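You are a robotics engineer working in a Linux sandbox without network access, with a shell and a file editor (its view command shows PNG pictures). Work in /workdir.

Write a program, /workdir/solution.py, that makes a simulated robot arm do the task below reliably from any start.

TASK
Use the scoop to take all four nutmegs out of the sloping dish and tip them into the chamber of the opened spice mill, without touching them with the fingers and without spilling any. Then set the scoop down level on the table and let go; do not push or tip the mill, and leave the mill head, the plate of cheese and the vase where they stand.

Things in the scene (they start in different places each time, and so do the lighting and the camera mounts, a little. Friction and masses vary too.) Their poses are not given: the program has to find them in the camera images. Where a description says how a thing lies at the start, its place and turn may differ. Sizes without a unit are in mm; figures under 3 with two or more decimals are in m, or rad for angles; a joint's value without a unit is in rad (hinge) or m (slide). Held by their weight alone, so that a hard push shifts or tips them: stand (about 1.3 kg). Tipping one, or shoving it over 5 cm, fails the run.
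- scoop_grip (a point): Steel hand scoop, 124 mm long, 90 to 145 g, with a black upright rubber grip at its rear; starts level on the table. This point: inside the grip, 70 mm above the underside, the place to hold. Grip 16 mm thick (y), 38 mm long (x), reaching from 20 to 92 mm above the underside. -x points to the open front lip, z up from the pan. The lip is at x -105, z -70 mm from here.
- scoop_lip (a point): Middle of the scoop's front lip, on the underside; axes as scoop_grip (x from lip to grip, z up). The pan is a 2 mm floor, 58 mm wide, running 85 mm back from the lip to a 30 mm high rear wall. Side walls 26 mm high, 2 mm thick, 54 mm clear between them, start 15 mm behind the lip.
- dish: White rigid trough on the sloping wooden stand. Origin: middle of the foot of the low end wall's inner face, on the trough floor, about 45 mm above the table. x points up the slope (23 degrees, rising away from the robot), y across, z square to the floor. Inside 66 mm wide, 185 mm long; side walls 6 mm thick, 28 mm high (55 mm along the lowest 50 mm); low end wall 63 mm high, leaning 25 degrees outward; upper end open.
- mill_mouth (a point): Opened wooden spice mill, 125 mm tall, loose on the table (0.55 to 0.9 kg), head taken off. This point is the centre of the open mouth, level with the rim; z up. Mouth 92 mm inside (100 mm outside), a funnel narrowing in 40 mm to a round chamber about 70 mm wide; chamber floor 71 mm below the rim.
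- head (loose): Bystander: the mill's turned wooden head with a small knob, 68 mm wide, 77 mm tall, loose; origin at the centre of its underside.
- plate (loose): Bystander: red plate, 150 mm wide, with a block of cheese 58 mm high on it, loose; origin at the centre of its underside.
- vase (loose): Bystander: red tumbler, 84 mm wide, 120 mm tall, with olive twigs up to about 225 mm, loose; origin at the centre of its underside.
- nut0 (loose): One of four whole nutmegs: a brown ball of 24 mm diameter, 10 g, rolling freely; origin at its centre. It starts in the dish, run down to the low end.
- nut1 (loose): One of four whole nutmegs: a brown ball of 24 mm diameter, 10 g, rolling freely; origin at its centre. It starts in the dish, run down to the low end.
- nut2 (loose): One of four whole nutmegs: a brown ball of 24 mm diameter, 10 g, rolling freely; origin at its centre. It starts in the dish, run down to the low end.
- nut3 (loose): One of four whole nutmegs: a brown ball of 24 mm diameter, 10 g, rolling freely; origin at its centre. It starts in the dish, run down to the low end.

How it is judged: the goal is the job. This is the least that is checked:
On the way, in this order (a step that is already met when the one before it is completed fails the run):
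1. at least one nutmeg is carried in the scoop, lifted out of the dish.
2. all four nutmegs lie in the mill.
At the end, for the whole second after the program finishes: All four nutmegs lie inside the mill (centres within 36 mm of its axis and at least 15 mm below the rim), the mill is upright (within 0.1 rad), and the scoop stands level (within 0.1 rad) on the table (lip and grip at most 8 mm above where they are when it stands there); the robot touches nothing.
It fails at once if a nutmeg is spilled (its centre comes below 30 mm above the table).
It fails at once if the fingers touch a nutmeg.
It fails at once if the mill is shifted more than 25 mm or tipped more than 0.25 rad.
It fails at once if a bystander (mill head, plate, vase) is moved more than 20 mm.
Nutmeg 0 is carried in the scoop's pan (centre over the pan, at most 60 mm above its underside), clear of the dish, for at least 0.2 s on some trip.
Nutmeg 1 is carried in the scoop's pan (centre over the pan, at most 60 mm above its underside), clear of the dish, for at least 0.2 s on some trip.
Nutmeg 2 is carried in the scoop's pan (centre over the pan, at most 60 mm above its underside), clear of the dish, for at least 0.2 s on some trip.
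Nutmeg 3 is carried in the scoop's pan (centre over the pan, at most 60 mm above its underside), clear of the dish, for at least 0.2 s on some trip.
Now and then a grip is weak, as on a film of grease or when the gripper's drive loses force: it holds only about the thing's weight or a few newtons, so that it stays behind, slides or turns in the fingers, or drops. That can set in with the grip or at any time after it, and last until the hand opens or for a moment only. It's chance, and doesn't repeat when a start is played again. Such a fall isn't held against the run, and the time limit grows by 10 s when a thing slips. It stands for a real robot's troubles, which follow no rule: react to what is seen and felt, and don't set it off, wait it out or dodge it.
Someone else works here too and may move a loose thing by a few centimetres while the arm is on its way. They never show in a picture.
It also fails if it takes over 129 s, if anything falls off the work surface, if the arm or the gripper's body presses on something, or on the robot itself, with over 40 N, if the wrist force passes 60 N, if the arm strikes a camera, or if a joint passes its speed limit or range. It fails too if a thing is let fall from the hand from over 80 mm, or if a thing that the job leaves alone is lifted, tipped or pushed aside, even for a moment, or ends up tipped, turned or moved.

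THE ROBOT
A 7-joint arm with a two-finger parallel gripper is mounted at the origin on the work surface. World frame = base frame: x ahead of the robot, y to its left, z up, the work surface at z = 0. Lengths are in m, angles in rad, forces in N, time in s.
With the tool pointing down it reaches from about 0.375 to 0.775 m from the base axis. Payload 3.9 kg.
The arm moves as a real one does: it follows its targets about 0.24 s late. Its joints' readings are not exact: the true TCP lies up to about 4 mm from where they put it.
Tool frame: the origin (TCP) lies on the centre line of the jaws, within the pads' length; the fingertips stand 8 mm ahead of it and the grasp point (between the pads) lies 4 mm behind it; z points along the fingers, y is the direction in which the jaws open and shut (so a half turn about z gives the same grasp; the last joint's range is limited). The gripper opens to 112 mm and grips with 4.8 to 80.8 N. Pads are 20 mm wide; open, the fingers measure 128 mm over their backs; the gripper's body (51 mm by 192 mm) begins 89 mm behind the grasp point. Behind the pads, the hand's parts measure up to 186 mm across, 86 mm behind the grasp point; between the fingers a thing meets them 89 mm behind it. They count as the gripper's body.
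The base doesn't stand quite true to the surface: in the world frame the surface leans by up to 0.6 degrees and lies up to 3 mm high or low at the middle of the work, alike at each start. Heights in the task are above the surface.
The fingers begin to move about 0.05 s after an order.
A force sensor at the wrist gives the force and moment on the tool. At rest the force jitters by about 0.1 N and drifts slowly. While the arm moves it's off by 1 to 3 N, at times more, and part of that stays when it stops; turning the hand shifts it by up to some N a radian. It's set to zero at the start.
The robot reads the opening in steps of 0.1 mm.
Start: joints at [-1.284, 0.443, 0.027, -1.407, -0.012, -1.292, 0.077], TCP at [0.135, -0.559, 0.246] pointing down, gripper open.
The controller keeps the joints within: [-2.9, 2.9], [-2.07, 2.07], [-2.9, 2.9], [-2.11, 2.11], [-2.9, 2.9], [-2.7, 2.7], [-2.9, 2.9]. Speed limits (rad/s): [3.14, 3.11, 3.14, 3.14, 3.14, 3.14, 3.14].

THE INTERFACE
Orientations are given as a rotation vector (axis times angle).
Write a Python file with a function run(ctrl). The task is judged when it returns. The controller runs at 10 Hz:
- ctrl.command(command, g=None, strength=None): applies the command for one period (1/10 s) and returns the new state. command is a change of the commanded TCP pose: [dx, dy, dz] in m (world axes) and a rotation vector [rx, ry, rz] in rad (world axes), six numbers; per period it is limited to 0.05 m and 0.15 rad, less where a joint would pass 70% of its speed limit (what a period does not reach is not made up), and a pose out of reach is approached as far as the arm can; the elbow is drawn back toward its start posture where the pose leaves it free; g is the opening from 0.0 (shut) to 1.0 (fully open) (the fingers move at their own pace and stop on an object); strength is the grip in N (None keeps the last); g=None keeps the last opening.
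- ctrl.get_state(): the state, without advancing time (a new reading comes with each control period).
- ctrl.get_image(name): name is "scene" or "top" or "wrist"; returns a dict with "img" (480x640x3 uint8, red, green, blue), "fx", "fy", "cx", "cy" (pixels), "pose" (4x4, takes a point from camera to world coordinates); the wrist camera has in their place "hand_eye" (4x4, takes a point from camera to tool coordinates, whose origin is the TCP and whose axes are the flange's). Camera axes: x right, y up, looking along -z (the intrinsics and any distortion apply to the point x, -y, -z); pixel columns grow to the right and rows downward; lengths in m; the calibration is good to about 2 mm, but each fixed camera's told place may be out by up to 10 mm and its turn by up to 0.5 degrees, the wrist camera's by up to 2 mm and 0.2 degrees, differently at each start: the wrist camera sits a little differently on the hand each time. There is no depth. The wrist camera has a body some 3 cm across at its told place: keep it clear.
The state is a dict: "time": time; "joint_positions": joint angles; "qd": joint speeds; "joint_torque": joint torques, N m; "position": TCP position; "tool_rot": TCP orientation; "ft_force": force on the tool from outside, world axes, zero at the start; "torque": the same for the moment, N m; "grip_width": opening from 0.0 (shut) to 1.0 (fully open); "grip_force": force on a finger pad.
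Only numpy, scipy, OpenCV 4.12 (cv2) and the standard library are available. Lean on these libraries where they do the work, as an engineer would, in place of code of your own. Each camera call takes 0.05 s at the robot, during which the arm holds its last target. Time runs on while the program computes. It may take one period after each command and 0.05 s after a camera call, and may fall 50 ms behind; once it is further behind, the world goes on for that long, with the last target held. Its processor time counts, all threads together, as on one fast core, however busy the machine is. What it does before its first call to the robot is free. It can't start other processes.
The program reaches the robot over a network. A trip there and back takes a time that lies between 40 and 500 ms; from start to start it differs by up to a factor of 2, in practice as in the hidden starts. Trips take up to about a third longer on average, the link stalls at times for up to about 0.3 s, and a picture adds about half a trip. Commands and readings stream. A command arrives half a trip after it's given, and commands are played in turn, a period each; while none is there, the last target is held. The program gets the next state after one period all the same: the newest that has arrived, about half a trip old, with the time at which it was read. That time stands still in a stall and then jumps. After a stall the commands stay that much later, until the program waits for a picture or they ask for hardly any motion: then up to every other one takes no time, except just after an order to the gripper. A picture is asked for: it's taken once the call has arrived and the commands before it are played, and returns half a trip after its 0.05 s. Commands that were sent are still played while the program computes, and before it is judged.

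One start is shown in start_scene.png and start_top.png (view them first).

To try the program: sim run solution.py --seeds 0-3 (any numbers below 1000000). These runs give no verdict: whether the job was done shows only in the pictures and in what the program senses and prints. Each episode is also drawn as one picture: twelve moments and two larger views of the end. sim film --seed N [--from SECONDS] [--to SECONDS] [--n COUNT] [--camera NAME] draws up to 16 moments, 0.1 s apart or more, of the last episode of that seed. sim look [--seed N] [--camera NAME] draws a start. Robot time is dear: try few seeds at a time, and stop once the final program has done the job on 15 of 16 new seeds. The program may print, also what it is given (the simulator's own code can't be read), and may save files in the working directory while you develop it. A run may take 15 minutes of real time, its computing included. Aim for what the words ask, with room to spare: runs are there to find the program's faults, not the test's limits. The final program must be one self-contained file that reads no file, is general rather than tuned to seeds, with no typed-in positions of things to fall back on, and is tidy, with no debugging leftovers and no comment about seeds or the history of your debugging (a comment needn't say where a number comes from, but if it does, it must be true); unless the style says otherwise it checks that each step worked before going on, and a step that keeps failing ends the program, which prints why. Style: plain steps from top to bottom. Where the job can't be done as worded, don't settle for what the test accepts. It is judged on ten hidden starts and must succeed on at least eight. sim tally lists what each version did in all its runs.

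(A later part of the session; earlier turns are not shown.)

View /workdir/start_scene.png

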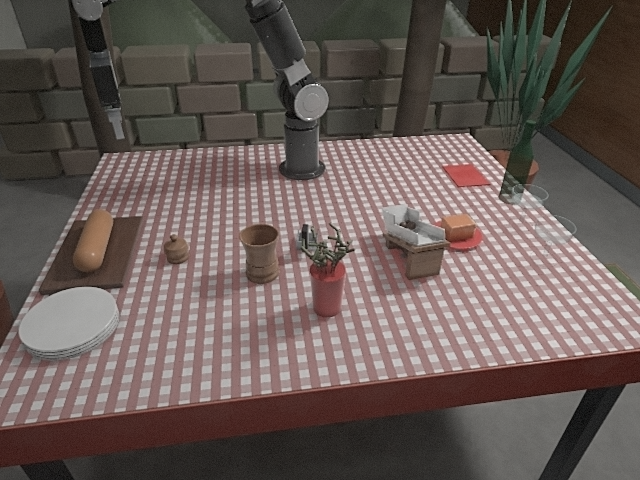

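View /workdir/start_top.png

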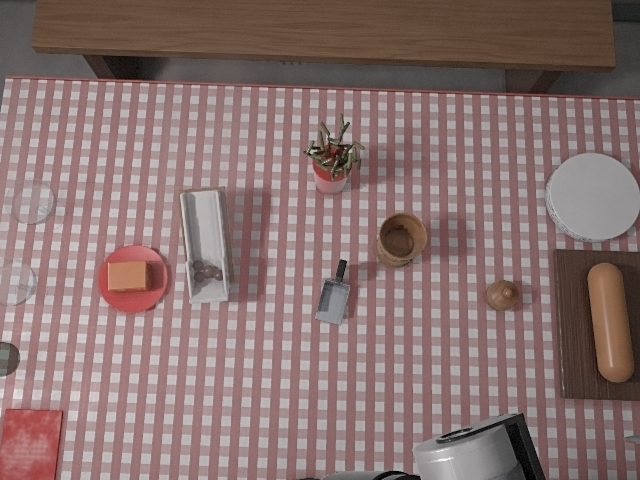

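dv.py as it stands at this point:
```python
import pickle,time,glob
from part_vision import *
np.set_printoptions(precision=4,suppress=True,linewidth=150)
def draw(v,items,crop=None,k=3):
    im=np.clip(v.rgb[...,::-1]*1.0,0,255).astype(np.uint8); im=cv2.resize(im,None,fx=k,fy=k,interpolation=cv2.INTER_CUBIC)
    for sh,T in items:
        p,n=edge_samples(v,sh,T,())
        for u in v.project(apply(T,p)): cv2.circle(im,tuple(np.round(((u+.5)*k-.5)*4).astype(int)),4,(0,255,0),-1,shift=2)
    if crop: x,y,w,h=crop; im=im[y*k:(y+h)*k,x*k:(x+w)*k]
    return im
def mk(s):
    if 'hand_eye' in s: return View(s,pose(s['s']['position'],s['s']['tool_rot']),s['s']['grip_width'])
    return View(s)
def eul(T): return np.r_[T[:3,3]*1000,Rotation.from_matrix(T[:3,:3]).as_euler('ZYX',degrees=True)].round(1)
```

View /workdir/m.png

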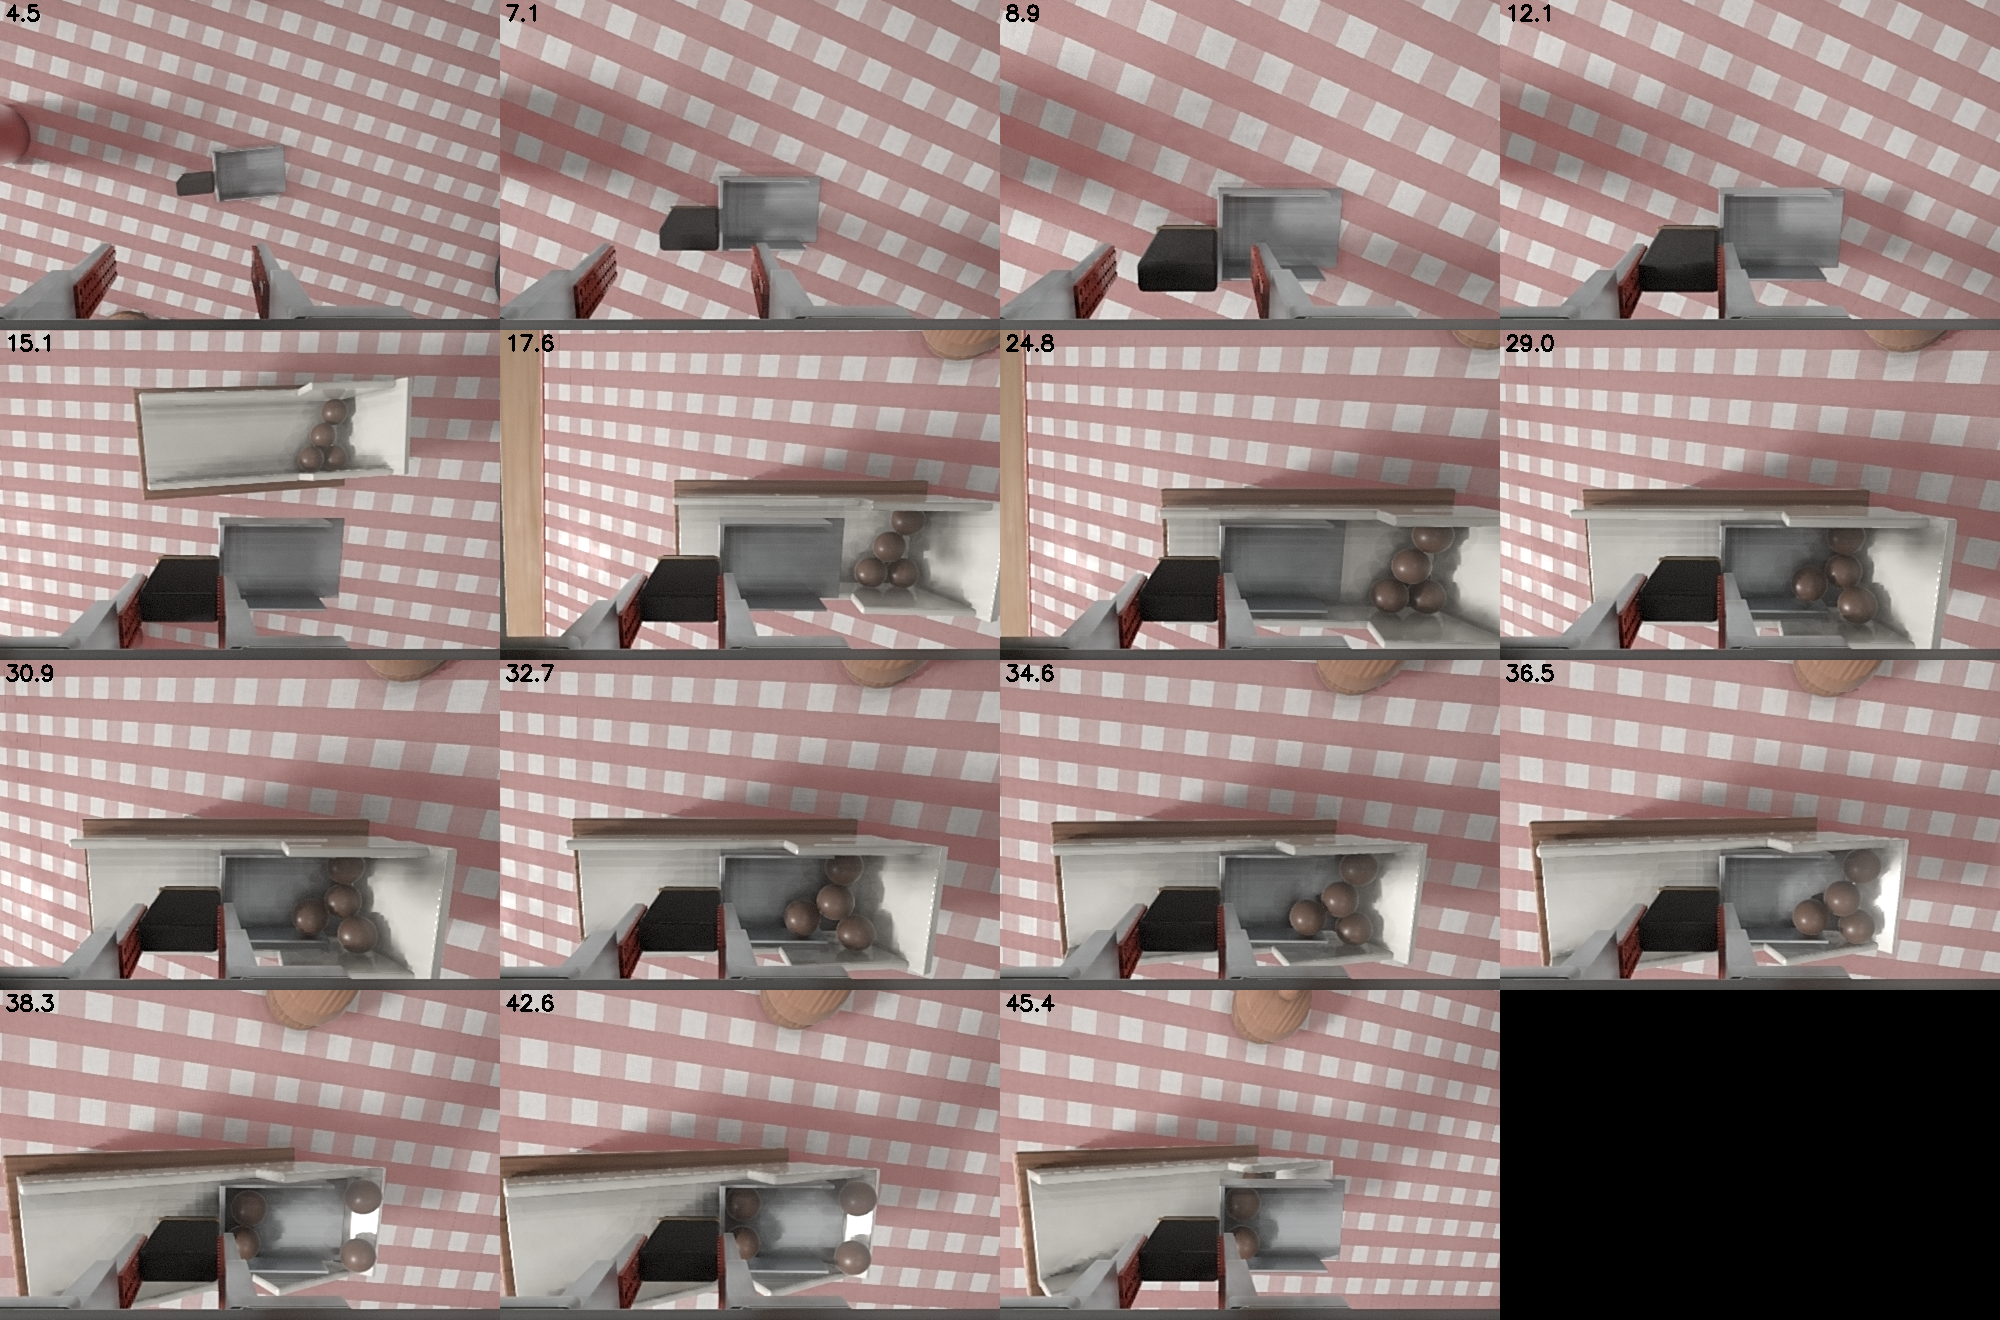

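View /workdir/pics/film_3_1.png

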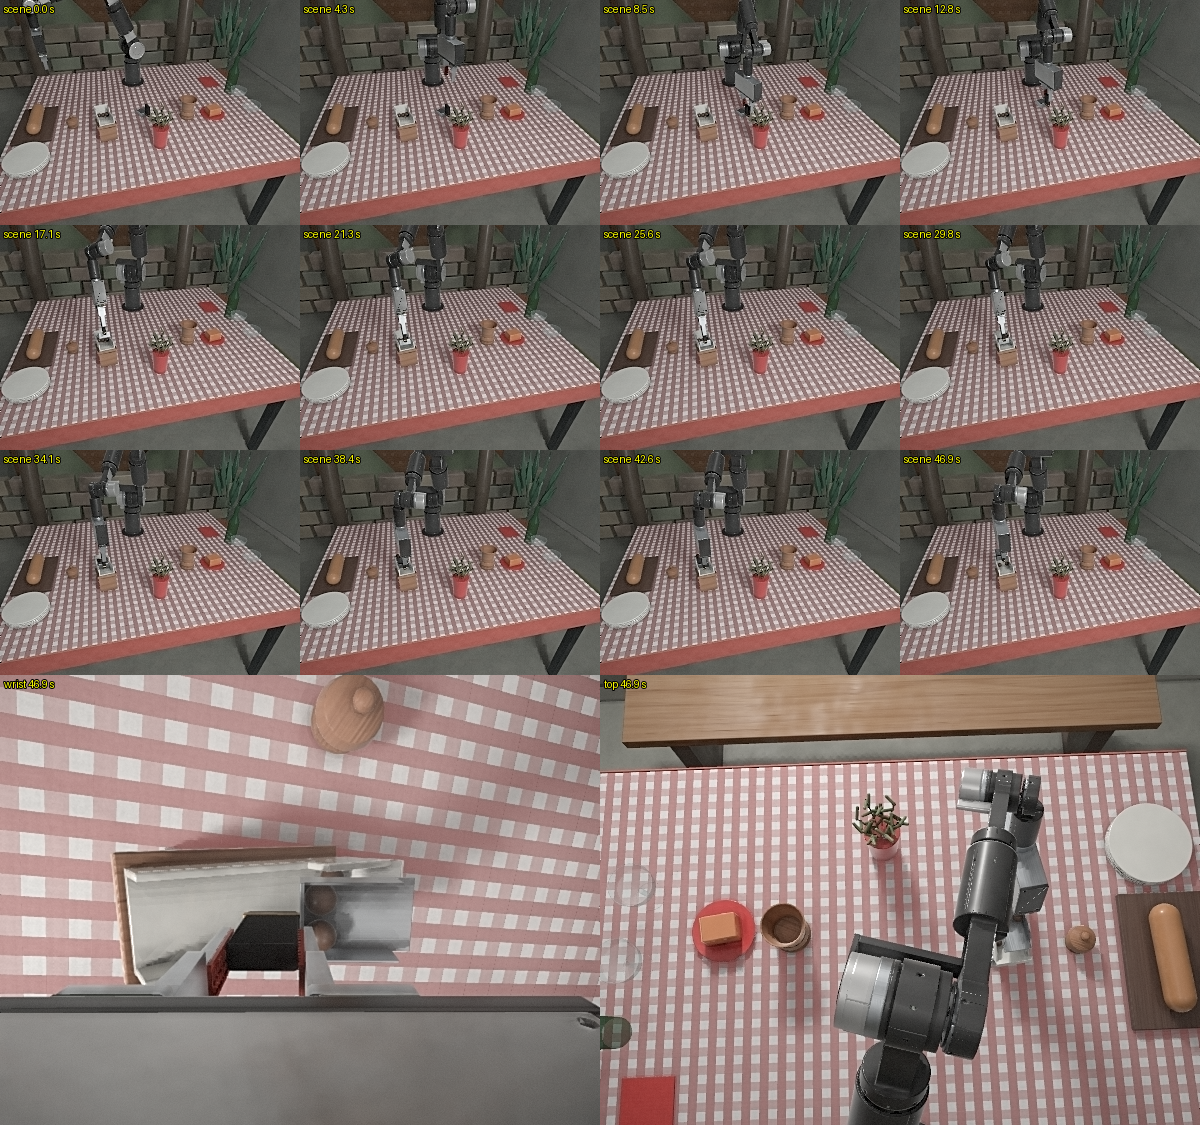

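```bash
cd /workdir; cat > t4.py <<'E'
from dv import *
s,l,n=pickle.load(open('d/re1_640371.pkl','rb')); D,H=n[0]
HOLD=shift(.105,0,.068)@turn(z=-np.pi/2)@turn(x=np.pi)
ims=[]
for x in s[5:]:
    v=mk(x)
    L,q=fit([v],SCOOP,v.tool@H,[.002,.003,.002,.02,.01,.03]); bx=placed(SCOOP.boxes,L)
    D2,q2=fit([v],DISH,D,[.003]*3+[.02,.02,.02],bx)
    print(round(x['s']['time'],1),eul(inv(v.tool@H)@L),round(q,2),eul(inv(D)@D2),round(q2,2),eul(inv(D2)@L))
    ims.append(draw(v,[(SCOOP,L),(DISH,D2)],(120,160,480,190),4))
cv2.imwrite('m.png',np.vstack([ims[3],ims[-2]]))
E
python3 t4.py; sim film --seed 1 --from 26.5 --to 31.5 --n 4 --camera scene
```

View /workdir/m.png

```text
15.1 [ 0.5 -0.2  0.7  0.1  0.3  0. ] 0.81 [ 1.8  2.5 -1.5  0.2  0.   0.3] 0.81 [ 54.9  91.4 113.6  -3.2  10.4  -1.3]
17.6 [-0.   0.   0.1  0.   0.   0.1] 0.72 [-0.   0.1 -0.9 -0.1 -0.8 -0.1] 0.81 [63.1  3.  39.4  0.3 -3.1  0.5]
24.8 [-0.7  1.   0.3 -0.3  0.2  0.5] 0.78 [-0.5 -0.8  0.2 -0.1 -0.4 -0.1] 0.84 [60.6  0.6 -3.1 -0.2 -3.5  0.4]
29.0 [-0.1  1.1 -0.6  0.2  0.   0.9] 0.66 [-1.  -0.9  0.1 -0.1 -0.2 -0.1] 0.92 [ 4.  -0.1 -4.4  0.4 -3.5  0.9]
30.9 [-0.4  0.7 -0.7  0.3  0.1  0.7] 0.68 [-0.7 -1.1  0.4 -0.2 -0.2 -0.2] 0.88 [ 3.5 -0.1 -4.8  0.6 -3.5  0.9]
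32.7 [-0.   1.4 -0.8  0.1  0.1  0.9] 0.64 [-3.   0.4  1.8 -0.8 -0.1 -0.3] 0.83 [ 2.2 -0.1  8.4  0.9  4.7  1.1]
34.6 [ 0.   1.2 -0.5  0.2  0.   1. ] 0.6 [-2.2  1.6  0.9 -0.6  0.  -0.5] 0.92 [-3.5 -1.4 21.1  1.  13.1  1.4]
36.5 [-0.5  1.4  0.  -0.3  0.   0.8] 0.64 [-1.8  1.7  0.6 -0.5  0.2 -0.4] 0.9 [-8.6  0.1 32.8  0.5 21.3  1.1]
38.3 [-0.7  1.3  0.5 -0.3  0.   0.8] 0.66 [-2.   1.7  0.4 -0.5  0.2 -0.4] 0.85 [-14.   -0.5  45.4   0.6  29.8   1.1]
42.6 [-0.7  1.3  0.6 -0.2  0.1  0.9] 0.62 [-2.2  1.7  0.5 -0.7 -0.4 -0.1] 0.87 [-19.9  -1.2  45.5   0.5  30.4   0.9]
45.4 [-0.3  1.   0.3 -0.1  0.1  0.8] 0.75 [-0.8  1.9  2.3 -0.8 -0.2 -0.5] 0.94 [ 2.8 -2.  98.2  1.1 36.3  1.3]
picture: /workdir/pics/part_0_1.png
```

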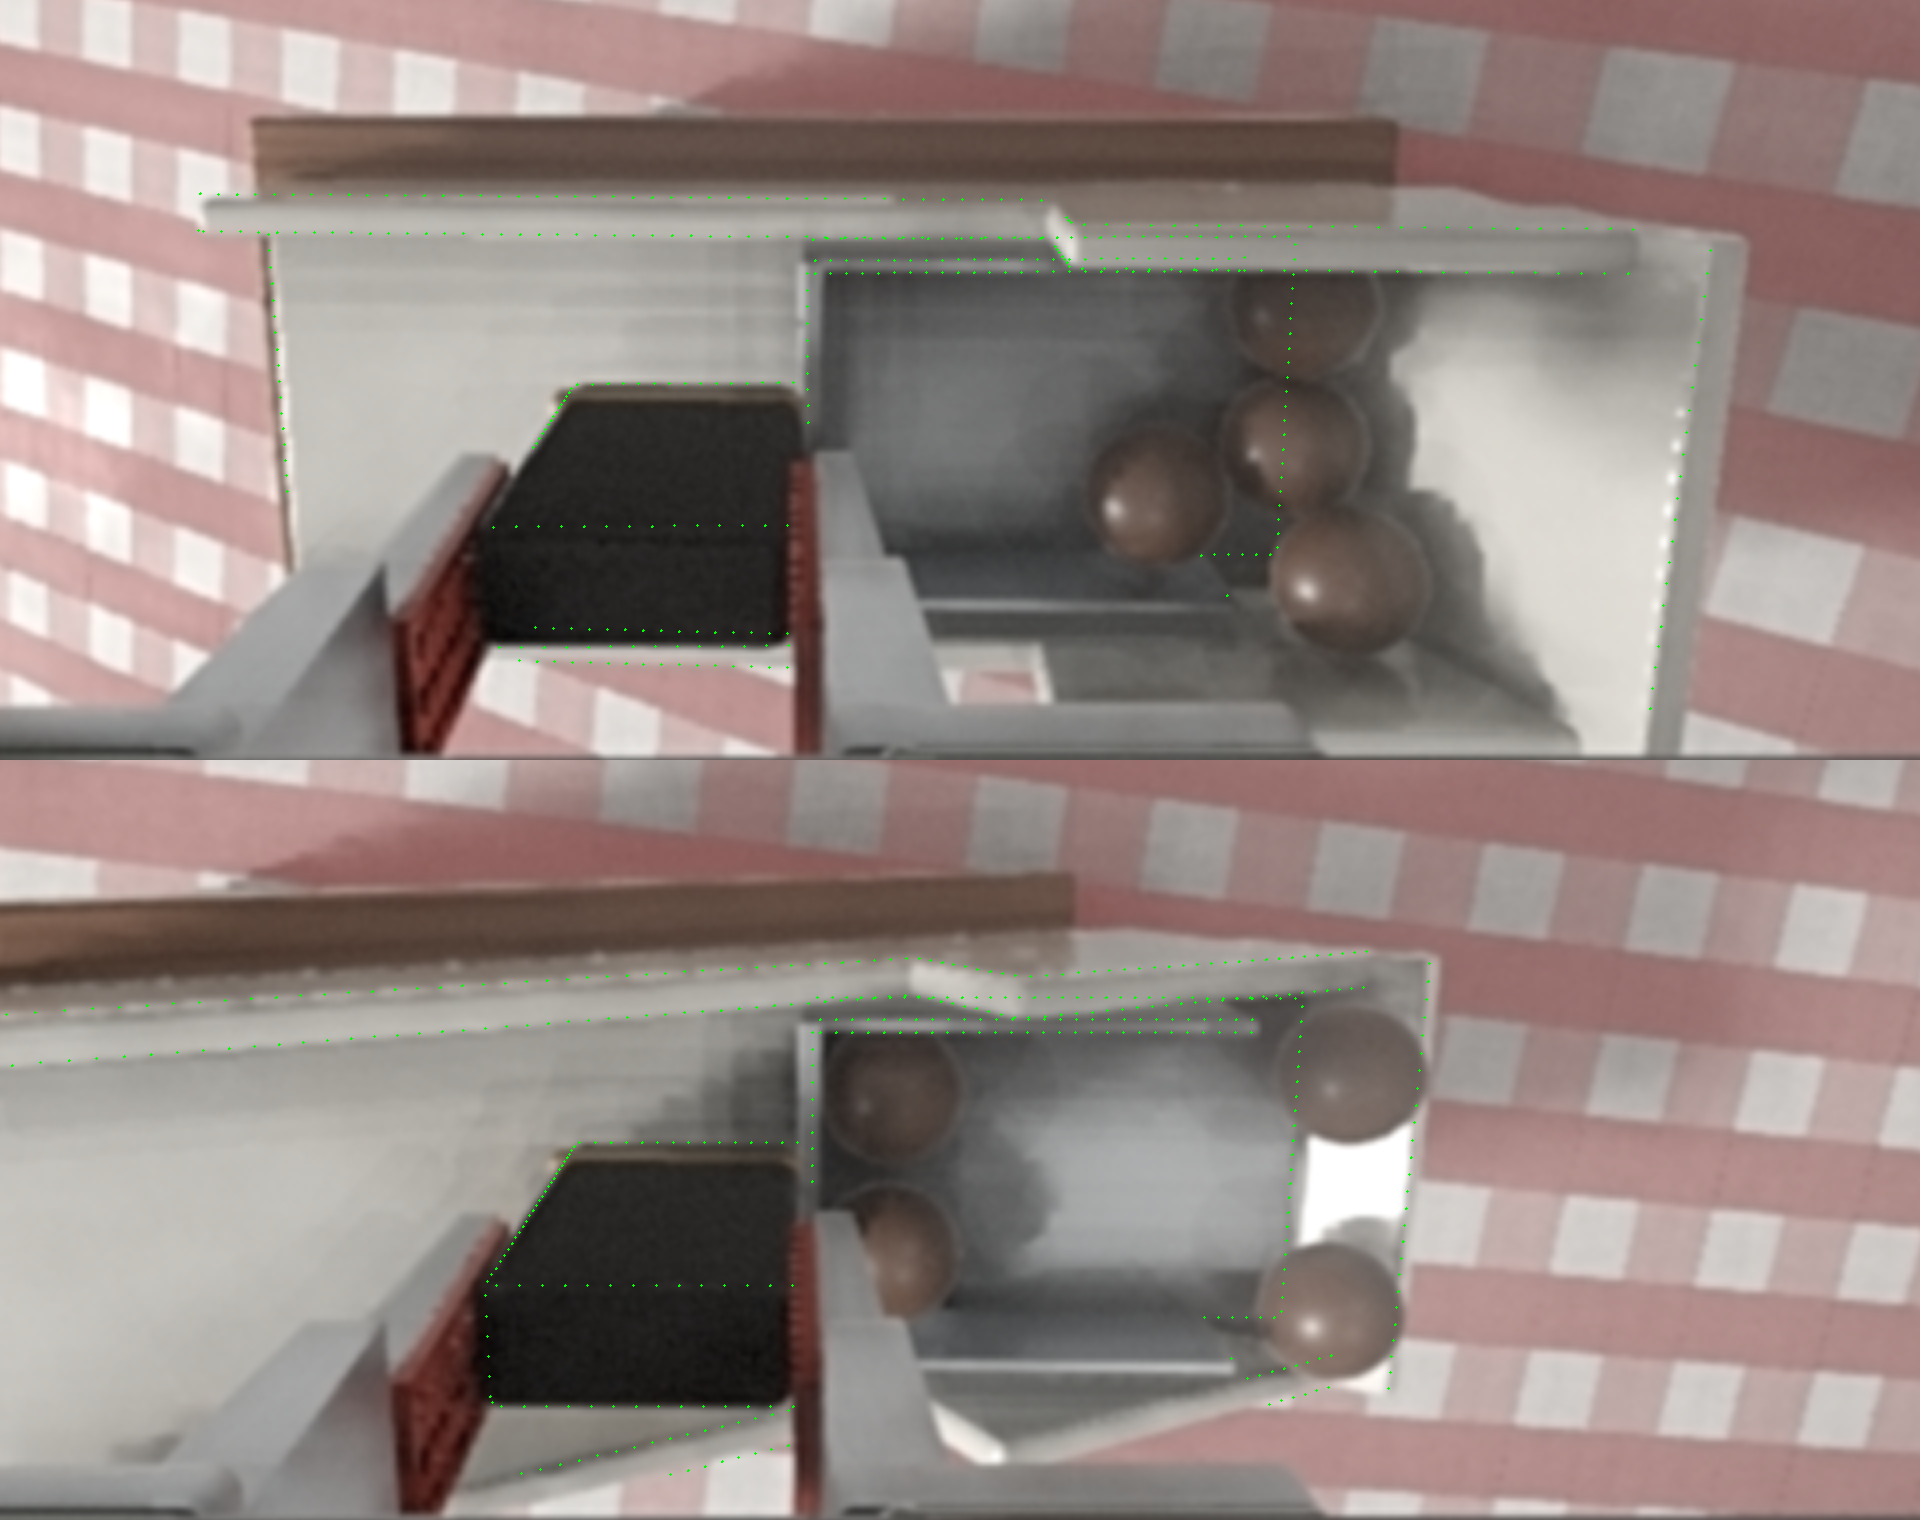

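```bash
cd /workdir; cat > t5.py <<'E'
from dv import *
s,l,n=pickle.load(open('d/re1_640371.pkl','rb')); D,H=n[0]
T=pose(s[0]['s']['position'],s[0]['s']['tool_rot'])
for x in l:
    p=T[:3,3]+x['cmd'][:3]; T=pose(rotvec=x['cmd'][3:])@T; T[:3,3]=p
    if 15<x['time']<19.8 or 23.6<x['time']<26.5 or 27.7<x['time']<38.5:
        print(round(x['time'],2),eul(inv(D)@T@H)[:3],eul(inv(D)@pose(x['position'],x['tool_rot'])@H)[:3],(x['qd']*1000).round(0),x['joint_torque'].round(1)[:6],(D[:3,:3].T@x['ft_force']).round(1))
E
python3 t5.py
```

```text
15.25 [ 55.4  89.5 110.6] [ 56.   93.7 111.9] [ -5.  -0.   7.   0. -23.   2.   4.] [ -9.7 -25.9   4.1  14.5  -2.5   2. ] [-0.7 -0.  -1.1]
15.32 [ 56.2  79.2 106.8] [ 55.9  93.3 111.9] [ -3.  -0.   4.  -0. -10.   1.   3.] [ -9.7 -27.6   4.2  13.7  -2.5   2. ] [-0.6  0.1 -1.1]
15.38 [ 57.2  64.7 101.5] [ 55.9  93.2 111.9] [-2. -0.  4. -1. -8.  2.  2.] [ -9.7 -29.1   4.2  13.   -2.5   2. ] [-0.6 -0.1 -1.1]
15.51 [58.5 48.  95.5] [ 55.9  93.  112. ] [-2. -1.  2. -1. -3.  2. -1.] [-10.3 -32.8   4.3  11.4  -2.5   2.1] [-0.6  0.1 -1. ]
15.57 [59.7 31.3 89.4] [ 56.1  92.7 111.8] [-22.   1.   8.  -0.  -0.  28.   0.] [-12.1 -37.5   4.3   8.4  -2.1   2.2] [-0.8  0.3 -1. ]
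15.73 [60.8 16.8 84.1] [ 55.8  86.3 109.7] [-148.  -43.   13.  -98.  128.  165. -234.] [-14.9 -47.3   3.9   7.1   1.7   2.3] [-0.6  0.7 -1.4]
15.84 [61.5  6.5 80.3] [ 56.3  79.2 106.7] [-258.  -68.   23. -139.  218.  280. -425.] [-17.7 -44.2   4.    6.8   1.6   2.5] [-0.6  0.4 -1. ]
15.94 [61.8  2.6 78.9] [ 57.4  68.3 102.6] [-369.  -67.   38. -172.  334.  360. -612.] [-18.1 -43.1   4.5   6.8   1.8   2.5] [ 0.2  0.1 -1.1]
16.04 [61.8  2.6 75.9] [58.3 54.7 97.5] [-455.  -56.   60. -181.  433.  385. -746.] [-16.8 -42.    5.1   7.2   1.9   2.6] [-0.6  0.1 -1.4]
16.15 [61.8  2.6 68.5] [59.1 38.7 91.6] [-487.  -34.   84. -163.  478.  350. -788.] [-13.8 -41.3   5.5   7.7   2.    2.5] [-0.8  0.1 -0.8]
16.25 [61.8  2.6 58.9] [59.8 24.7 86.8] [-442.  -16.   94. -129.  435.  275. -696.] [ -9.5 -41.7   5.4   8.1   1.8   2.5] [-1.   0.  -1.3]
16.35 [61.7  2.6 49.3] [59.9 13.5 83.2] [-319.   -4.   81.  -87.  304.  186. -483.] [ -6.  -41.8   5.4   8.3   1.8   2.4] [-1.2 -0.6 -0.7]
16.43 [61.7  2.6 41.8] [60.1  7.7 81.3] [-211.    1.   66.  -61.  197.  136. -316.] [ -5.5 -37.9   5.4   8.2   1.8   2.4] [-0.7 -0.6 -0.8]
16.5 [61.7  2.6 38.9] [61.   4.3 79.5] [-124.   -0.   62.  -55.  139.  131. -202.] [ -6.3 -25.5   5.6   7.9   1.9   2.5] [-1.1 -0.4 -0.8]
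16.63 [61.7  2.6 38.9] [64.1  2.1 74.9] [-43.  66.  62. -54.  73. 163. -94.] [-8.8 -1.2  5.4  7.1  1.9  2.5] [-0.5  0.1 -0.1]
16.73 [61.7  2.6 38.9] [64.4  2.  66.8] [-23. 137.  63. -59.  52. 177. -60.] [-9.6 -6.3  5.1  7.5  1.9  2.6] [-0.4  0.4 -0.7]
16.8 [61.7  2.6 38.9] [63.7  2.2 60.2] [-18. 146.  62. -57.  43. 174. -45.] [ -9.8 -10.2   4.9   7.8   1.9   2.6] [-0.7  0.2 -0.8]
16.93 [61.7  2.6 38.9] [62.4  2.7 48.7] [-17. 103.  49. -37.  22. 126. -24.] [-10.  -15.6   4.5   8.1   1.9   2.5] [-0.3  0.1 -1. ]
17.05 [61.7  2.6 38.9] [61.9  2.6 43.1] [-19.  43.  35. -18.   3.  65.  -6.] [-10.  -16.    4.5   8.    1.9   2.4] [-0.6  0.1 -1.2]
17.67 [61.7  2.5 38. ] [62.5  3.  39.2] [ -5.   0.   7.  -2. -26.   1.   6.] [ -9.8 -14.3   4.6   7.6  -1.9   2.4] [-0.7  0.2 -0.9]
17.8 [61.5  2.3 35.5] [62.2  2.5 39.3] [-2.  0.  2. -2. -8.  0.  3.] [ -9.7 -14.6   4.7   7.6  -1.9   2.4] [-0.7  0.3 -0.8]
17.89 [61.3  2.  31.8] [62.   2.5 39.3] [-1.  1.  1. -0. -5.  1.  2.] [ -9.8 -14.9   4.7   7.6  -1.9   2.4] [-0.5  0.3 -0.8]
18.02 [61.1  1.7 27.3] [62.   2.4 39.3] [-2. -0.  3. -1. -3.  3.  2.] [-10.  -14.8   4.9   7.5  -1.9   2.4] [-0.6  0.3 -0.8]
18.09 [60.8  1.3 22.5] [62.   2.3 39.2] [-6.  0. 10. -4. -4. 11.  2.] [-10.1 -12.9   5.1   7.5  -1.8   2.5] [-0.5  0.1 -0.8]
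18.22 [60.6  0.9 17.6] [62.4  2.1 38.4] [-11.  21.  20. -11.  -0.  37.   1.] [-10.  -10.4   5.    7.3  -1.8   2.5] [-0.4 -0.1 -0.4]
18.32 [60.4  0.5 13.1] [62.   1.9 36.2] [-12.  40.  25. -18.  -0.  60.  -0.] [-10.  -10.9   5.    7.3  -1.6   2.5] [-0.5  0.1 -0.8]
18.36 [60.2  0.2  9.4] [61.9  1.7 35. ] [-14.  47.  27. -21.   0.  69.  -1.] [-10.  -11.1   5.    7.3  -1.4   2.5] [-0.6  0.1 -0.7]
18.43 [60.  0.  7.] [61.6  1.4 32.4] [-14.  56.  30. -23.  -0.  84.   0.] [ -9.9 -11.4   5.    7.3  -0.8   2.5] [-0.6  0.  -0.8]
18.59 [60.  -0.1  6. ] [60.7  0.3 25.8] [-14.  67.  34. -26.  -0. 101. -22.] [ -9.9 -12.3   4.9   7.3   1.1   2.5] [-0.7  0.3 -0.9]
18.72 [60.  -0.1  6. ] [60.2 -0.2 20.1] [-13.  67.  33. -24.  35.  97. -18.] [ -9.9 -13.3   4.9   7.3   1.9   2.5] [-0.7 -0.4 -0.9]
18.77 [60.  -0.1  6. ] [60.3 -0.2 17.4] [-13.  64.  33. -24.  25.  94. -17.] [ -9.9 -13.7   4.8   7.3   1.9   2.5] [-0.8  0.4 -0.8]
18.9 [60.  -0.1  6. ] [60.2 -0.3 12.5] [-13.  49.  30. -18.  14.  74. -10.] [ -9.9 -15.    4.7   7.3   1.8   2.4] [-0.5 -0.2 -0.7]
18.99 [60.  -0.1  6. ] [60.1 -0.3  9.9] [-12.  32.  23. -13.   8.  51.  -5.] [ -9.9 -15.5   4.7   7.3   1.9   2.5] [-0.7  0.1 -1. ]
19.07 [60.  -0.1  6. ] [60.1 -0.4  8.4] [-11.  19.  19.  -9.   1.  33.   0.] [ -9.9 -15.6   4.7   7.3   1.8   2.4] [-0.8 -0.2 -1.1]
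19.2 [60.  -0.1  6. ] [60.2 -0.4  7.3] [-12.   5.  17.  -6.   0.  14.   0.] [ -9.9 -14.9   4.8   7.2   1.6   2.4] [-0.7 -0.  -0.7]
19.31 [60.  -0.1  6. ] [60.4 -0.3  6.9] [-11.   1.  15.  -5.   0.   9.  -1.] [ -9.8 -14.6   4.8   7.2   1.1   2.4] [-0.5 -0.1 -0.9]
19.36 [60.  -0.1  6. ] [60.5 -0.3  6.8] [-10.  -0.  14.  -4.   1.   6.   1.] [ -9.8 -14.7   4.8   7.2   0.8   2.4] [-0.5  0.  -1. ]
19.5 [60.  -0.1  6. ] [60.6 -0.1  6.6] [-9.  0. 13. -3. -0.  4.  1.] [ -9.9 -15.4   4.9   7.2  -0.4   2.4] [-0.6 -0.  -0.8]
19.62 [60.  -0.1  6. ] [60.6  0.3  6.3] [-11.   1.  13.  -3.   0.   3.  11.] [ -9.9 -16.3   4.8   7.2  -1.6   2.4] [-0.7 -0.  -0.8]
19.71 [60.  -0.1  5.7] [60.6  0.4  6.2] [-10.  -0.  12.  -3. -27.   2.   9.] [-10.  -17.4   4.7   7.1  -2.    2.5] [-0.7 -0.1 -0.7]
23.69 [60.  -0.1 -4.2] [60.8 -1.2 -2.5] [-3. -0.  3.  1. -3.  0.  2.] [-9.  -9.5  6.2  4.5 -1.5  2.9] [ 0.5  0.4 10.5]
23.77 [60.  -0.1 -4.2] [60.8 -1.3 -2.5] [-2.  0.  4.  0. -3. -0.  2.] [-8.9 -9.6  6.3  4.4 -1.5  2.9] [ 0.5  0.4 10.6]
23.84 [60.  -0.1 -4.2] [60.8 -1.3 -2.6] [-2.  0.  3.  0. -1.  0.  1.] [-8.9 -9.7  6.3  4.3 -1.5  3. ] [ 0.4  0.4 10.6]
24.02 [60.  -0.1 -4.2] [60.9 -1.3 -2.6] [-3. -0.  3. -0. -2.  1.  1.] [ -8.9 -10.    6.3   4.   -1.5   3. ] [ 0.3  0.5 10.6]
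24.09 [60.  -0.1 -4.2] [60.8 -1.2 -2.6] [-2.  0.  3. -1. -2.  1.  2.] [ -8.9 -10.1   6.3   4.   -1.5   3. ] [ 0.3  0.5 10.7]
24.21 [60.  -0.1 -4.2] [60.8 -1.2 -2.6] [-3.  1.  3.  0. -3.  0.  2.] [ -8.9 -10.3   6.3   3.9  -1.4   3.1] [ 0.2  0.5 10.9]
24.31 [60.  -0.1 -4.2] [60.9 -1.3 -2.7] [-2.  1.  2. -0. -0.  2.  1.] [ -9.  -10.4   6.3   4.3  -1.6   2.9] [ 1.1  0.4 12.5]
24.94 [60.  -0.1 -3.5] [60.9 -1.3 -2.7] [-0. -0.  0. -1.  0. -0.  1.] [ -9.  -11.2   6.3   3.8  -1.5   2.9] [ 1.2  0.7 13.2]
25.02 [60.  -0.1 -2.2] [60.9 -1.4 -2.8] [-1.  1.  1.  0.  0. -0.  0.] [ -9.  -11.2   6.3   3.8  -1.5   2.9] [ 1.3  0.7 13.3]
25.13 [60.  -0.1 -1.5] [60.9 -1.3 -2.8] [-0.  1.  0. -0. -1.  0. -0.] [ -9.  -11.2   6.3   3.8  -1.5   2.9] [ 1.1  0.8 13.3]
25.26 [58.  -0.1 -1.5] [60.9 -1.3 -2.7] [-0.  0. -1. -0. -0.  0.  1.] [ -9.  -12.    6.3   3.9  -1.5   2.9] [ 1.3  0.7 13.3]
25.34 [56.  -0.1 -1.5] [60.9 -1.4 -2.7] [-1. -0. -0.  0. -1. -1.  2.] [ -9.1 -14.2   6.2   3.9  -1.5   2.6] [ 1.4  0.8 13.2]
25.45 [54.  -0.1 -1.5] [60.9 -1.4 -2.7] [-1.  0.  1. -1. -2.  1.  3.] [ -9.3 -19.1   5.9   4.1  -1.7   2.1] [ 1.8  1.  13.3]
25.55 [52.  -0.1 -1.5] [60.8 -1.5 -2.7] [-3. -0.  1.  0.  0. -1.  0.] [ -9.9 -23.5   5.6   3.8  -1.7   1.6] [ 2.2  1.3 13.2]
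25.62 [50.  -0.1 -1.5] [60.8 -1.5 -2.7] [-8. -2.  4. -5.  1.  3.  0.] [-10.4 -27.1   5.3   2.5  -1.5   1.5] [ 4.   1.6 14.5]
25.74 [48.  -0.1 -1.5] [60.3 -1.6 -2.8] [-14.  -1.   3. -14.  -0.   2.  -1.] [-10.6 -32.    4.9  -0.3  -0.8   1.8] [ 6.7  0.5 17.3]
25.83 [46.  -0.1 -1.5] [59.2 -2.2 -3. ] [-19.  -5.   6. -26.   1.  20. -32.] [-10.8 -35.4   4.8  -1.6   0.1   1.5] [ 8.7  1.6 21.6]
25.93 [44.  -0.1 -1.5] [57.4 -2.8 -2.9] [-25. -15.   4. -46.  -0.  18. -44.] [-10.6 -33.8   4.9  -1.1   1.3   1.5] [ 7.7  1.1 19.3]
26.04 [42.  -0.1 -1.5] [54.5 -3.4 -2.9] [-27. -15.   1. -46.  27.  24. -44.] [ -9.8 -34.7   5.6  -0.4   1.9   1.4] [ 6.9 -0.1 18.6]
26.16 [40.  -0.1 -1.5] [52.2 -3.6 -2.8] [-27. -17.   5. -47.  25.  24. -47.] [ -9.7 -34.5   5.7  -0.6   1.9   1.3] [ 6.5 -0.3 18.3]
26.25 [38.  -0.1 -1.5] [50.3 -3.8 -2.8] [-26. -16.   4. -48.  26.  22. -48.] [ -9.6 -34.5   5.7  -0.6   2.    1.3] [ 6.9 -0.5 18. ]
26.29 [36.  -0.1 -1.5] [49.5 -3.7 -2.8] [-26. -17.   5. -47.  27.  23. -49.] [ -9.6 -34.4   5.7  -0.6   2.    1.3] [ 6.8 -0.6 18.1]
26.43 [34.  -0.1 -1.5] [46.6 -3.9 -2.8] [-26. -17.   3. -48.  28.  23. -49.] [ -9.5 -34.4   5.8  -0.7   2.    1.2] [ 6.6 -0.8 18.1]
27.76 [ 8.  -0.1 -1.5] [20.7 -3.7 -2.7] [-28. -12.  -1. -49.  27.  11. -57.] [ -9.7 -33.1   5.3  -1.1   1.9   1.1] [ 7.1 -0.6 18.5]
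27.84 [ 6.  -0.1 -1.5] [18.5 -3.7 -2.8] [-28. -13.   1. -46.  32.  17. -54.] [ -9.6 -33.2   5.6  -1.1   2.    1.2] [ 7.1 -0.4 18.7]
27.94 [ 4.  -0.1 -1.5] [14.8 -2.7 -3.3] [-25.  -1.   2. -56.  36.  14. -53.] [ -9.8 -39.    5.9   2.7   2.    1.6] [ 4.5  0.1 11.5]
28.03 [ 4.  -0.1 -1.5] [13.7 -2.7 -3.4] [-23. -16.  11. -33.  36.  23. -57.] [-10.6 -35.5   4.8  -0.2   1.5   1.2] [ 7.1  0.7 13.9]
28.14 [ 4.  -0.1 -1.5] [12.2 -2.6 -3.4] [-25. -14.   1. -45.  29.  15. -55.] [-10.7 -35.3   4.6   0.1   1.7   1.2] [ 6.7  0.4 13.1]
28.25 [ 4.  -0.1 -1.5] [ 9.7 -2.6 -3.4] [-26. -12.  -0. -46.  33.  18. -57.] [-10.4 -35.7   5.    0.5   1.7   1.3] [ 6.1  0.2 13. ]
28.3 [ 4.  -0.1 -1.5] [ 8.6 -2.6 -3.4] [-28. -13.  -0. -44.  33.  17. -57.] [-10.3 -35.7   5.1   0.5   1.8   1.3] [ 6.   0.2 12.8]
28.46 [ 4.  -0.1 -1.5] [ 5.4 -2.6 -3.4] [-19.  -9.  -0. -32.  23.  12. -41.] [ -9.5 -35.5   5.1   1.1   1.8   1.3] [ 5.5  0.  12.7]
29.08 [ 3.7 -0.1 -1.5] [ 3.1 -2.  -3.6] [-0. -0. -1. -1. 13. -0. -6.] [ -7.5 -34.8   1.2   2.6   2.2   1.1] [ 3. -1.  8.]
29.15 [ 3.7 -0.1 -1.5] [ 3.1 -2.  -3.7] [-0. -0. -0.  0. -0.  0. -1.] [ -7.5 -34.8   1.1   2.6   2.3   1.2] [ 2.6 -1.   7.7]
29.28 [ 3.7 -0.1 -1.5] [ 3.1 -1.9 -3.7] [ 0. -0.  0.  1.  0.  0. -0.] [ -7.4 -34.7   1.    2.6   2.3   1.1] [ 2.6 -1.   7.7]
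29.38 [ 3.7 -0.1 -1.5] [ 3.2 -2.  -3.7] [ 0.  1. -0.  0. -1. -0.  1.] [ -7.4 -34.7   1.    2.6   2.3   1.1] [ 2.6 -1.   7.8]
29.5 [ 3.7 -0.1 -1.5] [ 3.2 -2.  -3.7] [ 0.  0. -0.  0. -1.  0. -3.] [ -7.6 -34.9   0.7   2.2   2.4   1.2] [ 2.6 -0.9  7.8]
29.58 [ 3.7 -0.1 -1.5] [ 3.1 -1.9 -3.7] [-1.  1.  0. -0. -0.  1. -3.] [ -7.3 -35.    0.4   2.    2.6   1.2] [ 2.7 -0.9  7.8]
29.68 [ 3.7 -0.1 -1.5] [ 3.2 -1.9 -3.7] [-0. -1.  1. -3.  6. -0. -8.] [ -6.7 -34.8  -0.2   2.5   2.4   1.2] [ 3.2 -1.6  8.7]
29.8 [ 3.7 -0.1 -1.5] [ 3.2 -1.9 -3.7] [-1. -0. -1. -0.  1. -0. -2.] [ -5.8 -34.6  -1.    2.4   2.4   1.1] [ 2.8 -1.7  8.8]
29.9 [ 3.7 -0.1 -1.5] [ 3.2 -1.9 -3.8] [-0.  0.  0.  0.  2. -1. -2.] [ -5.1 -34.4  -1.7   2.5   2.5   1.1] [ 2.5 -1.8  8.7]
29.96 [ 3.7 -0.1 -1.5] [ 3.2 -1.9 -3.8] [-1.  1. -0. -0.  1. -1. -3.] [ -4.6 -34.2  -2.1   2.6   2.5   1.1] [ 2.4 -1.8  8.7]
30.11 [ 3.7 -0.1 -1.5] [ 3.2 -1.9 -3.7] [ 0. -0.  1.  0.  1.  0. -2.] [ -3.4 -33.9  -3.2   2.8   2.6   1.1] [ 1.9 -2.   8.8]
30.2 [ 3.7 -0.1 -1.5] [ 3.2 -1.9 -3.7] [ 0.  0. -1. -1.  1.  2. -2.] [ -2.8 -33.7  -3.8   3.    2.7   1. ] [ 1.6 -2.   8.6]
30.29 [ 3.7 -0.1 -1.5] [ 3.3 -1.8 -3.8] [ 0. -0.  0. -0.  0. -2. -3.] [ -2.1 -33.5  -4.4   3.1   2.7   1. ] [ 1.5 -2.2  8.6]
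30.4 [ 3.7 -0.1 -1.5] [ 3.2 -1.8 -3.8] [ 0. -0.  0. -0.  1. -0. -3.] [ -1.4 -33.3  -5.1   3.3   2.8   1. ] [ 1.2 -2.   8.5]
31.03 [ 3.5 -0.1 -1. ] [ 3.2 -2.  -3.7] [ 0.  1. -0.  1.  2.  1. -1.] [  1.7 -32.3  -5.8   4.    2.3   0.8] [ 2.7 -0.9  8.4]
31.1 [ 3.1 -0.1  0.3] [ 3.2 -1.9 -3.7] [-0.  0.  0.  1.  0.  1. -1.] [  1.7 -32.3  -5.8   4.    2.3   0.8] [ 2.8 -0.9  8.4]
31.2 [ 2.4 -0.1  2.1] [ 3.2 -1.9 -3.7] [-0. -1. -0. -1.  0. -1.  1.] [  1.7 -32.3  -5.9   4.    2.3   0.8] [ 2.8 -0.7  8.4]
31.27 [ 1.7 -0.1  4.3] [ 3.1 -2.  -3.7] [-0.  0. -0.  0.  0. -0.  0.] [  1.7 -32.3  -5.9   4.    2.3   0.8] [ 2.7 -0.9  8.4]
31.37 [ 1.  -0.1  6.4] [ 3.1 -2.  -3.7] [ 1.  0. -6.  0.  1. -0.  1.] [  7.3 -30.   -6.7   5.9   1.4   0.5] [ 3.5 -0.1  8.5]
31.53 [ 0.4 -0.1  8.2] [ 1.5 -1.3 -2.8] [ 103.    0.  -71.   56. -147. -100.  181.] [ 14.1 -12.   -8.7  18.6  -2.2  -1.6] [ 1.4 -1.  -1.9]
31.62 [-0.  -0.1  9.5] [ 1.1 -0.9 -0.4] [ 180.   42. -127.  144. -229. -174.  280.] [14.5 -8.  -7.9 19.2 -2.1 -1.3] [-0.2 -1.5 -4.1]
31.73 [-0.2 -0.1 10. ] [ 1.6 -0.5  1.4] [ 220.   87. -128.  182. -296. -201.  357.] [ 11.9 -10.9  -7.9  19.   -2.5  -1.4] [ 0.  -1.1 -5.3]
31.84 [-0.2 -0.1 10. ] [1.4 0.6 3. ] [ 225.  108. -126.  210. -324. -239.  384.] [ 10.4 -12.9  -8.7  19.2  -2.7  -1.3] [ 0.5 -0.4 -5.9]
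31.93 [-0.2 -0.1 10. ] [1.2 1.  4.4] [ 206.  109. -112.  210. -307. -241.  362.] [  9.1 -14.3  -8.8  18.8  -2.8  -1.3] [ 0.8  0.2 -6.3]
32.02 [-0.2 -0.1 10. ] [1.  1.2 5.8] [ 168.   98.  -88.  185. -259. -213.  300.] [  7.7 -16.   -8.9  17.9  -2.8  -1.3] [ 1.1  0.2 -6.2]
32.14 [-0.2 -0.1 10. ] [0.7 1.  7.7] [ 107.   62.  -65.  130. -173. -172.  194.] [  6.9 -16.8  -9.1  17.2  -2.8  -1.1] [ 1.3  1.  -3.8]
32.21 [-0.2 -0.1 10. ] [-0.   0.8  8.8] [  70.   40.  -46.   85. -121. -114.  133.] [  7.  -16.8  -8.2  17.6  -2.6  -0.7] [ 0.4  1.1 -2.7]
32.85 [-0.4 -0.1 10.5] [-0.7 -1.4 11.1] [-0. -0. -1.  2. -2.  0.  1.] [  5.5 -15.1  -0.   18.4  -2.2  -0.5] [-0.6  0.1 -1.2]
32.98 [-1.1 -0.1 11.8] [-0.6 -1.4 11.1] [ 0. -1.  0. -0.  0. -0.  1.] [  4.4 -14.9   2.6  18.3  -2.1  -0.6] [-0.6  0.  -1.1]
33.07 [-1.9 -0.1 13.6] [-0.6 -1.4 11.1] [-1. -0.  1. -0. -1. -1.  1.] [  3.8 -14.8   4.2  18.3  -2.1  -0.6] [-0.7  0.1 -1.1]
33.17 [-2.9 -0.1 15.8] [-0.6 -1.3 11.1] [-2.  0.  6. -1. -1.  1.  7.] [  3.6 -14.    5.3  18.7  -2.2  -0.7] [-0.9 -0.2 -0.9]
33.28 [-3.9 -0.1 17.9] [-0.5 -1.  11.2] [  0.  20.   3.  36. -48. -47.  57.] [ 11.2 -12.5   3.7  19.2  -2.3  -0.7] [-0.4  0.2 -0.9]
33.36 [-4.7 -0.1 19.7] [-0.7 -1.1 11.5] [ 41.  42.  -1.  75. -96. -94. 106.] [ 12.6 -12.    1.1  19.6  -2.4  -0.8] [-0.9 -0.2 -1. ]
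33.46 [-5.3 -0.1 21. ] [-0.2  0.  11.9] [  92.   77.    0.  135. -156. -168.  178.] [ 12.5 -11.7  -6.4  19.9  -2.3  -0.9] [-0.7 -0.2 -1.2]
33.54 [-5.6 -0.1 21.5] [ 0.2  1.4 12.4] [ 121.  102.  -45.  177. -193. -221.  223.] [ 11.1 -12.3  -9.6  19.7  -2.5  -1. ] [-0.5  0.6 -1.2]
33.67 [-5.6 -0.1 21.5] [-1.3  0.9 14.8] [ 128.  127.  -64.  212. -218. -270.  243.] [ 10.2 -13.9  -7.8  19.4  -2.6  -1. ] [ 0.   0.6 -1.2]
33.78 [-5.6 -0.1 21.5] [-2.7  0.5 17. ] [ 111.  126.  -42.  205. -202. -264.  224.] [  9.4 -16.   -7.8  18.9  -2.5  -1. ] [-0.2  0.3 -1.5]
33.88 [-5.6 -0.1 21.5] [-3.6  0.3 18.6] [  83.  102.  -25.  166. -157. -212.  171.] [  8.4 -19.   -8.1  18.   -2.4  -1. ] [-0.3  0.1 -1.3]
33.98 [-5.6 -0.1 21.5] [-4.3  0.2 19.9] [  47.   63.  -11.  105. -105. -142.  115.] [  8.4 -19.4  -8.2  18.1  -2.5  -1. ] [-0.1  0.  -1.5]
34.04 [-5.6 -0.1 21.5] [-4.6  0.1 20.5] [  32.   45.   -4.   78.  -80. -106.   86.] [  8.3 -19.7  -8.1  17.9  -2.5  -1. ] [-0.3  0.1 -1.6]
34.69 [-5.8 -0.1 22. ] [-5.1 -0.1 22.2] [ 0. -0. 17. -0. -2. -1.  3.] [ -5.2 -18.9   3.6  17.8  -2.4  -0.9] [-0.6 -0.  -1.1]
34.83 [-6.4 -0.1 23.3] [-4.7  0.4 21.9] [-0.  0.  6. -1.  0.  0. -1.] [ -9.3 -19.2   3.8  17.5  -2.4  -0.9] [-0.6 -0.1 -1.4]
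34.92 [-7.3 -0.1 25.1] [-4.6  0.6 21.8] [-0.  0.  3. -0.  0.  1.  0.] [-12.1 -19.4   3.9  17.4  -2.4  -0.8] [-0.5 -0.1 -1.2]
35.02 [-8.3 -0.1 27.3] [-4.8  0.4 21.9] [-10.  -0.   3.   0.  -0.   0.   5.] [ -9.8 -18.6   3.8  17.8  -2.6  -1. ] [-0.4 -0.1 -1.1]
35.12 [-9.2 -0.1 29.4] [-5.1  0.2 22.3] [ -0.  11.   3.  26. -36. -45.  30.] [ -9.2 -14.7   3.8  19.3  -2.6  -1. ] [-0.2  0.1 -1. ]
35.21 [-10.1  -0.1  31.2] [-5.8 -0.6 23. ] [  -1.   46.    1.   78.  -67. -102.   71.] [ -1.7 -14.    3.6  19.5  -2.7  -1.2] [-0.3  0.4 -1.2]
35.32 [-10.7  -0.1  32.5] [-7.3 -2.3 24.5] [  14.   91.   -0.  142. -121. -187.  120.] [ 13.  -14.    2.8  19.8  -2.7  -1.2] [-0.3 -0.6 -1.3]
35.42 [-10.9  -0.1  33. ] [-8.3 -2.6 25.9] [  74.  125.    0.  189. -150. -248.  151.] [ 12.  -15.    1.8  19.8  -2.6  -1.3] [-0.3  0.2 -1.2]
35.52 [-10.9  -0.1  33. ] [-8.6 -1.9 27.2] [  91.  144.    1.  215. -154. -282.  162.] [ 10.4 -16.6   1.   19.5  -2.7  -1.4] [-0.  -0.3 -1.2]
35.58 [-10.9  -0.1  33. ] [-8.8 -1.2 28.1] [  87.  146.    0.  217. -153. -285.  158.] [  9.8 -17.8   0.8  19.2  -2.7  -1.4] [-0.5 -0.1 -1.2]
35.72 [-10.9  -0.1  33. ] [-9.6 -0.6 30.2] [  62.  124.   -0.  181. -126. -238.  125.] [  8.8 -21.2   1.7  18.4  -2.7  -1.4] [-0.2  0.1 -1. ]
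35.8 [-10.9  -0.1  33. ] [-10.2  -0.7  31.4] [  41.   90.   -0.  133.  -95. -177.   94.] [  8.6 -23.    3.3  18.   -2.7  -1.4] [-0.2  0.2 -1.2]
35.9 [-10.9  -0.1  33. ] [-10.8  -0.9  32.5] [  18.   46.   14.   73.  -56. -100.   54.] [  8.9 -23.5   4.1  17.8  -2.6  -1.3] [-0.4 -0.  -1.1]
36.58 [-11.2  -0.1  33.5] [-9.7  0.8 33.2] [-0.  0.  3.  1. -3. -1.  3.] [ -7.6 -21.9   3.5  17.7  -2.7  -1.3] [-0.5 -0.1 -1.2]
36.64 [-11.8  -0.1  34.8] [-9.7  0.9 33.2] [-1. -1.  3.  0. -1. -0.  0.] [ -9.8 -22.    3.6  17.6  -2.7  -1.3] [-0.5 -0.1 -1.4]
36.77 [-12.6  -0.1  36.6] [-9.7  0.8 33.2] [-11.  -0.   2.   1.   1.  -1.   0.] [-10.4 -22.1   3.4  17.4  -2.7  -1.3] [-0.3 -0.  -1.4]
36.88 [-13.6  -0.1  38.8] [-10.1   0.2  33.4] [-11.   1.   0.   1.  -0.  -2.   1.] [ -9.8 -22.2   3.5  17.2  -2.7  -1.3] [-0.6 -0.3 -1.2]
36.96 [-14.6  -0.1  40.9] [-10.3  -0.   33.4] [-7. -1. -1. -1.  0.  1.  8.] [ -9.6 -19.9   3.8  18.3  -3.   -1.6] [-0.2 -0.1 -1.1]
37.07 [-15.5  -0.1  42.7] [-11.   -0.5  34.3] [ -1.  32.   9.  50. -36. -67.  33.] [ -7.9 -17.3   4.4  19.3  -2.8  -1.5] [-0.5 -0.1 -1. ]
37.18 [-16.1  -0.1  44. ] [-11.7  -1.1  35.3] [  -0.   83.   14.  119.  -73. -157.   72.] [  1.6 -16.5   3.4  19.6  -2.9  -1.6] [-0.3  0.4 -1.3]
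37.27 [-16.3  -0.1  44.5] [-12.8  -2.2  36.5] [   3.  118.   11.  165. -100. -217.   92.] [ 11.9 -16.9   3.5  19.7  -2.9  -1.7] [-0.3  0.4 -1. ]
37.38 [-16.3  -0.1  44.5] [-14.1  -2.3  38.3] [  57.  152.   17.  208. -127. -270.  108.] [ 10.6 -18.6   3.2  19.5  -3.2  -1.7] [ 0.1  1.3 -1.2]
37.48 [-16.3  -0.1  44.5] [-14.6  -2.2  39.7] [  62.  161.   17.  217. -123. -282.  107.] [ 10.1 -20.6   3.6  19.1  -2.8  -1.8] [-0.1 -0.2 -1.2]
37.57 [-16.3  -0.1  44.5] [-15.1  -1.6  41.1] [  57.  150.   22.  202. -109. -264.   96.] [  9.4 -23.    3.4  18.7  -2.9  -1.9] [-0.2  0.2 -1.3]
37.67 [-16.3  -0.1  44.5] [-15.5  -0.9  42.4] [  37.  115.   21.  153.  -84. -203.   72.] [  8.8 -26.    3.1  18.   -2.9  -1.9] [-0.   0.2 -1.4]
37.77 [-16.3  -0.1  44.5] [-15.7  -0.5  43.4] [  18.   67.   17.   91.  -54. -124.   46.] [  8.7 -27.3   3.   17.7  -2.9  -1.9] [-0.1  0.  -1.6]
38.46 [-16.3  -0.1  44.5] [-15.5   0.4  44.9] [ 1.  1.  2.  0. -1. -0.  2.] [ -2.3 -24.4   3.3  18.1  -2.9  -1.8] [-0.3 -0.1 -1.3]
```

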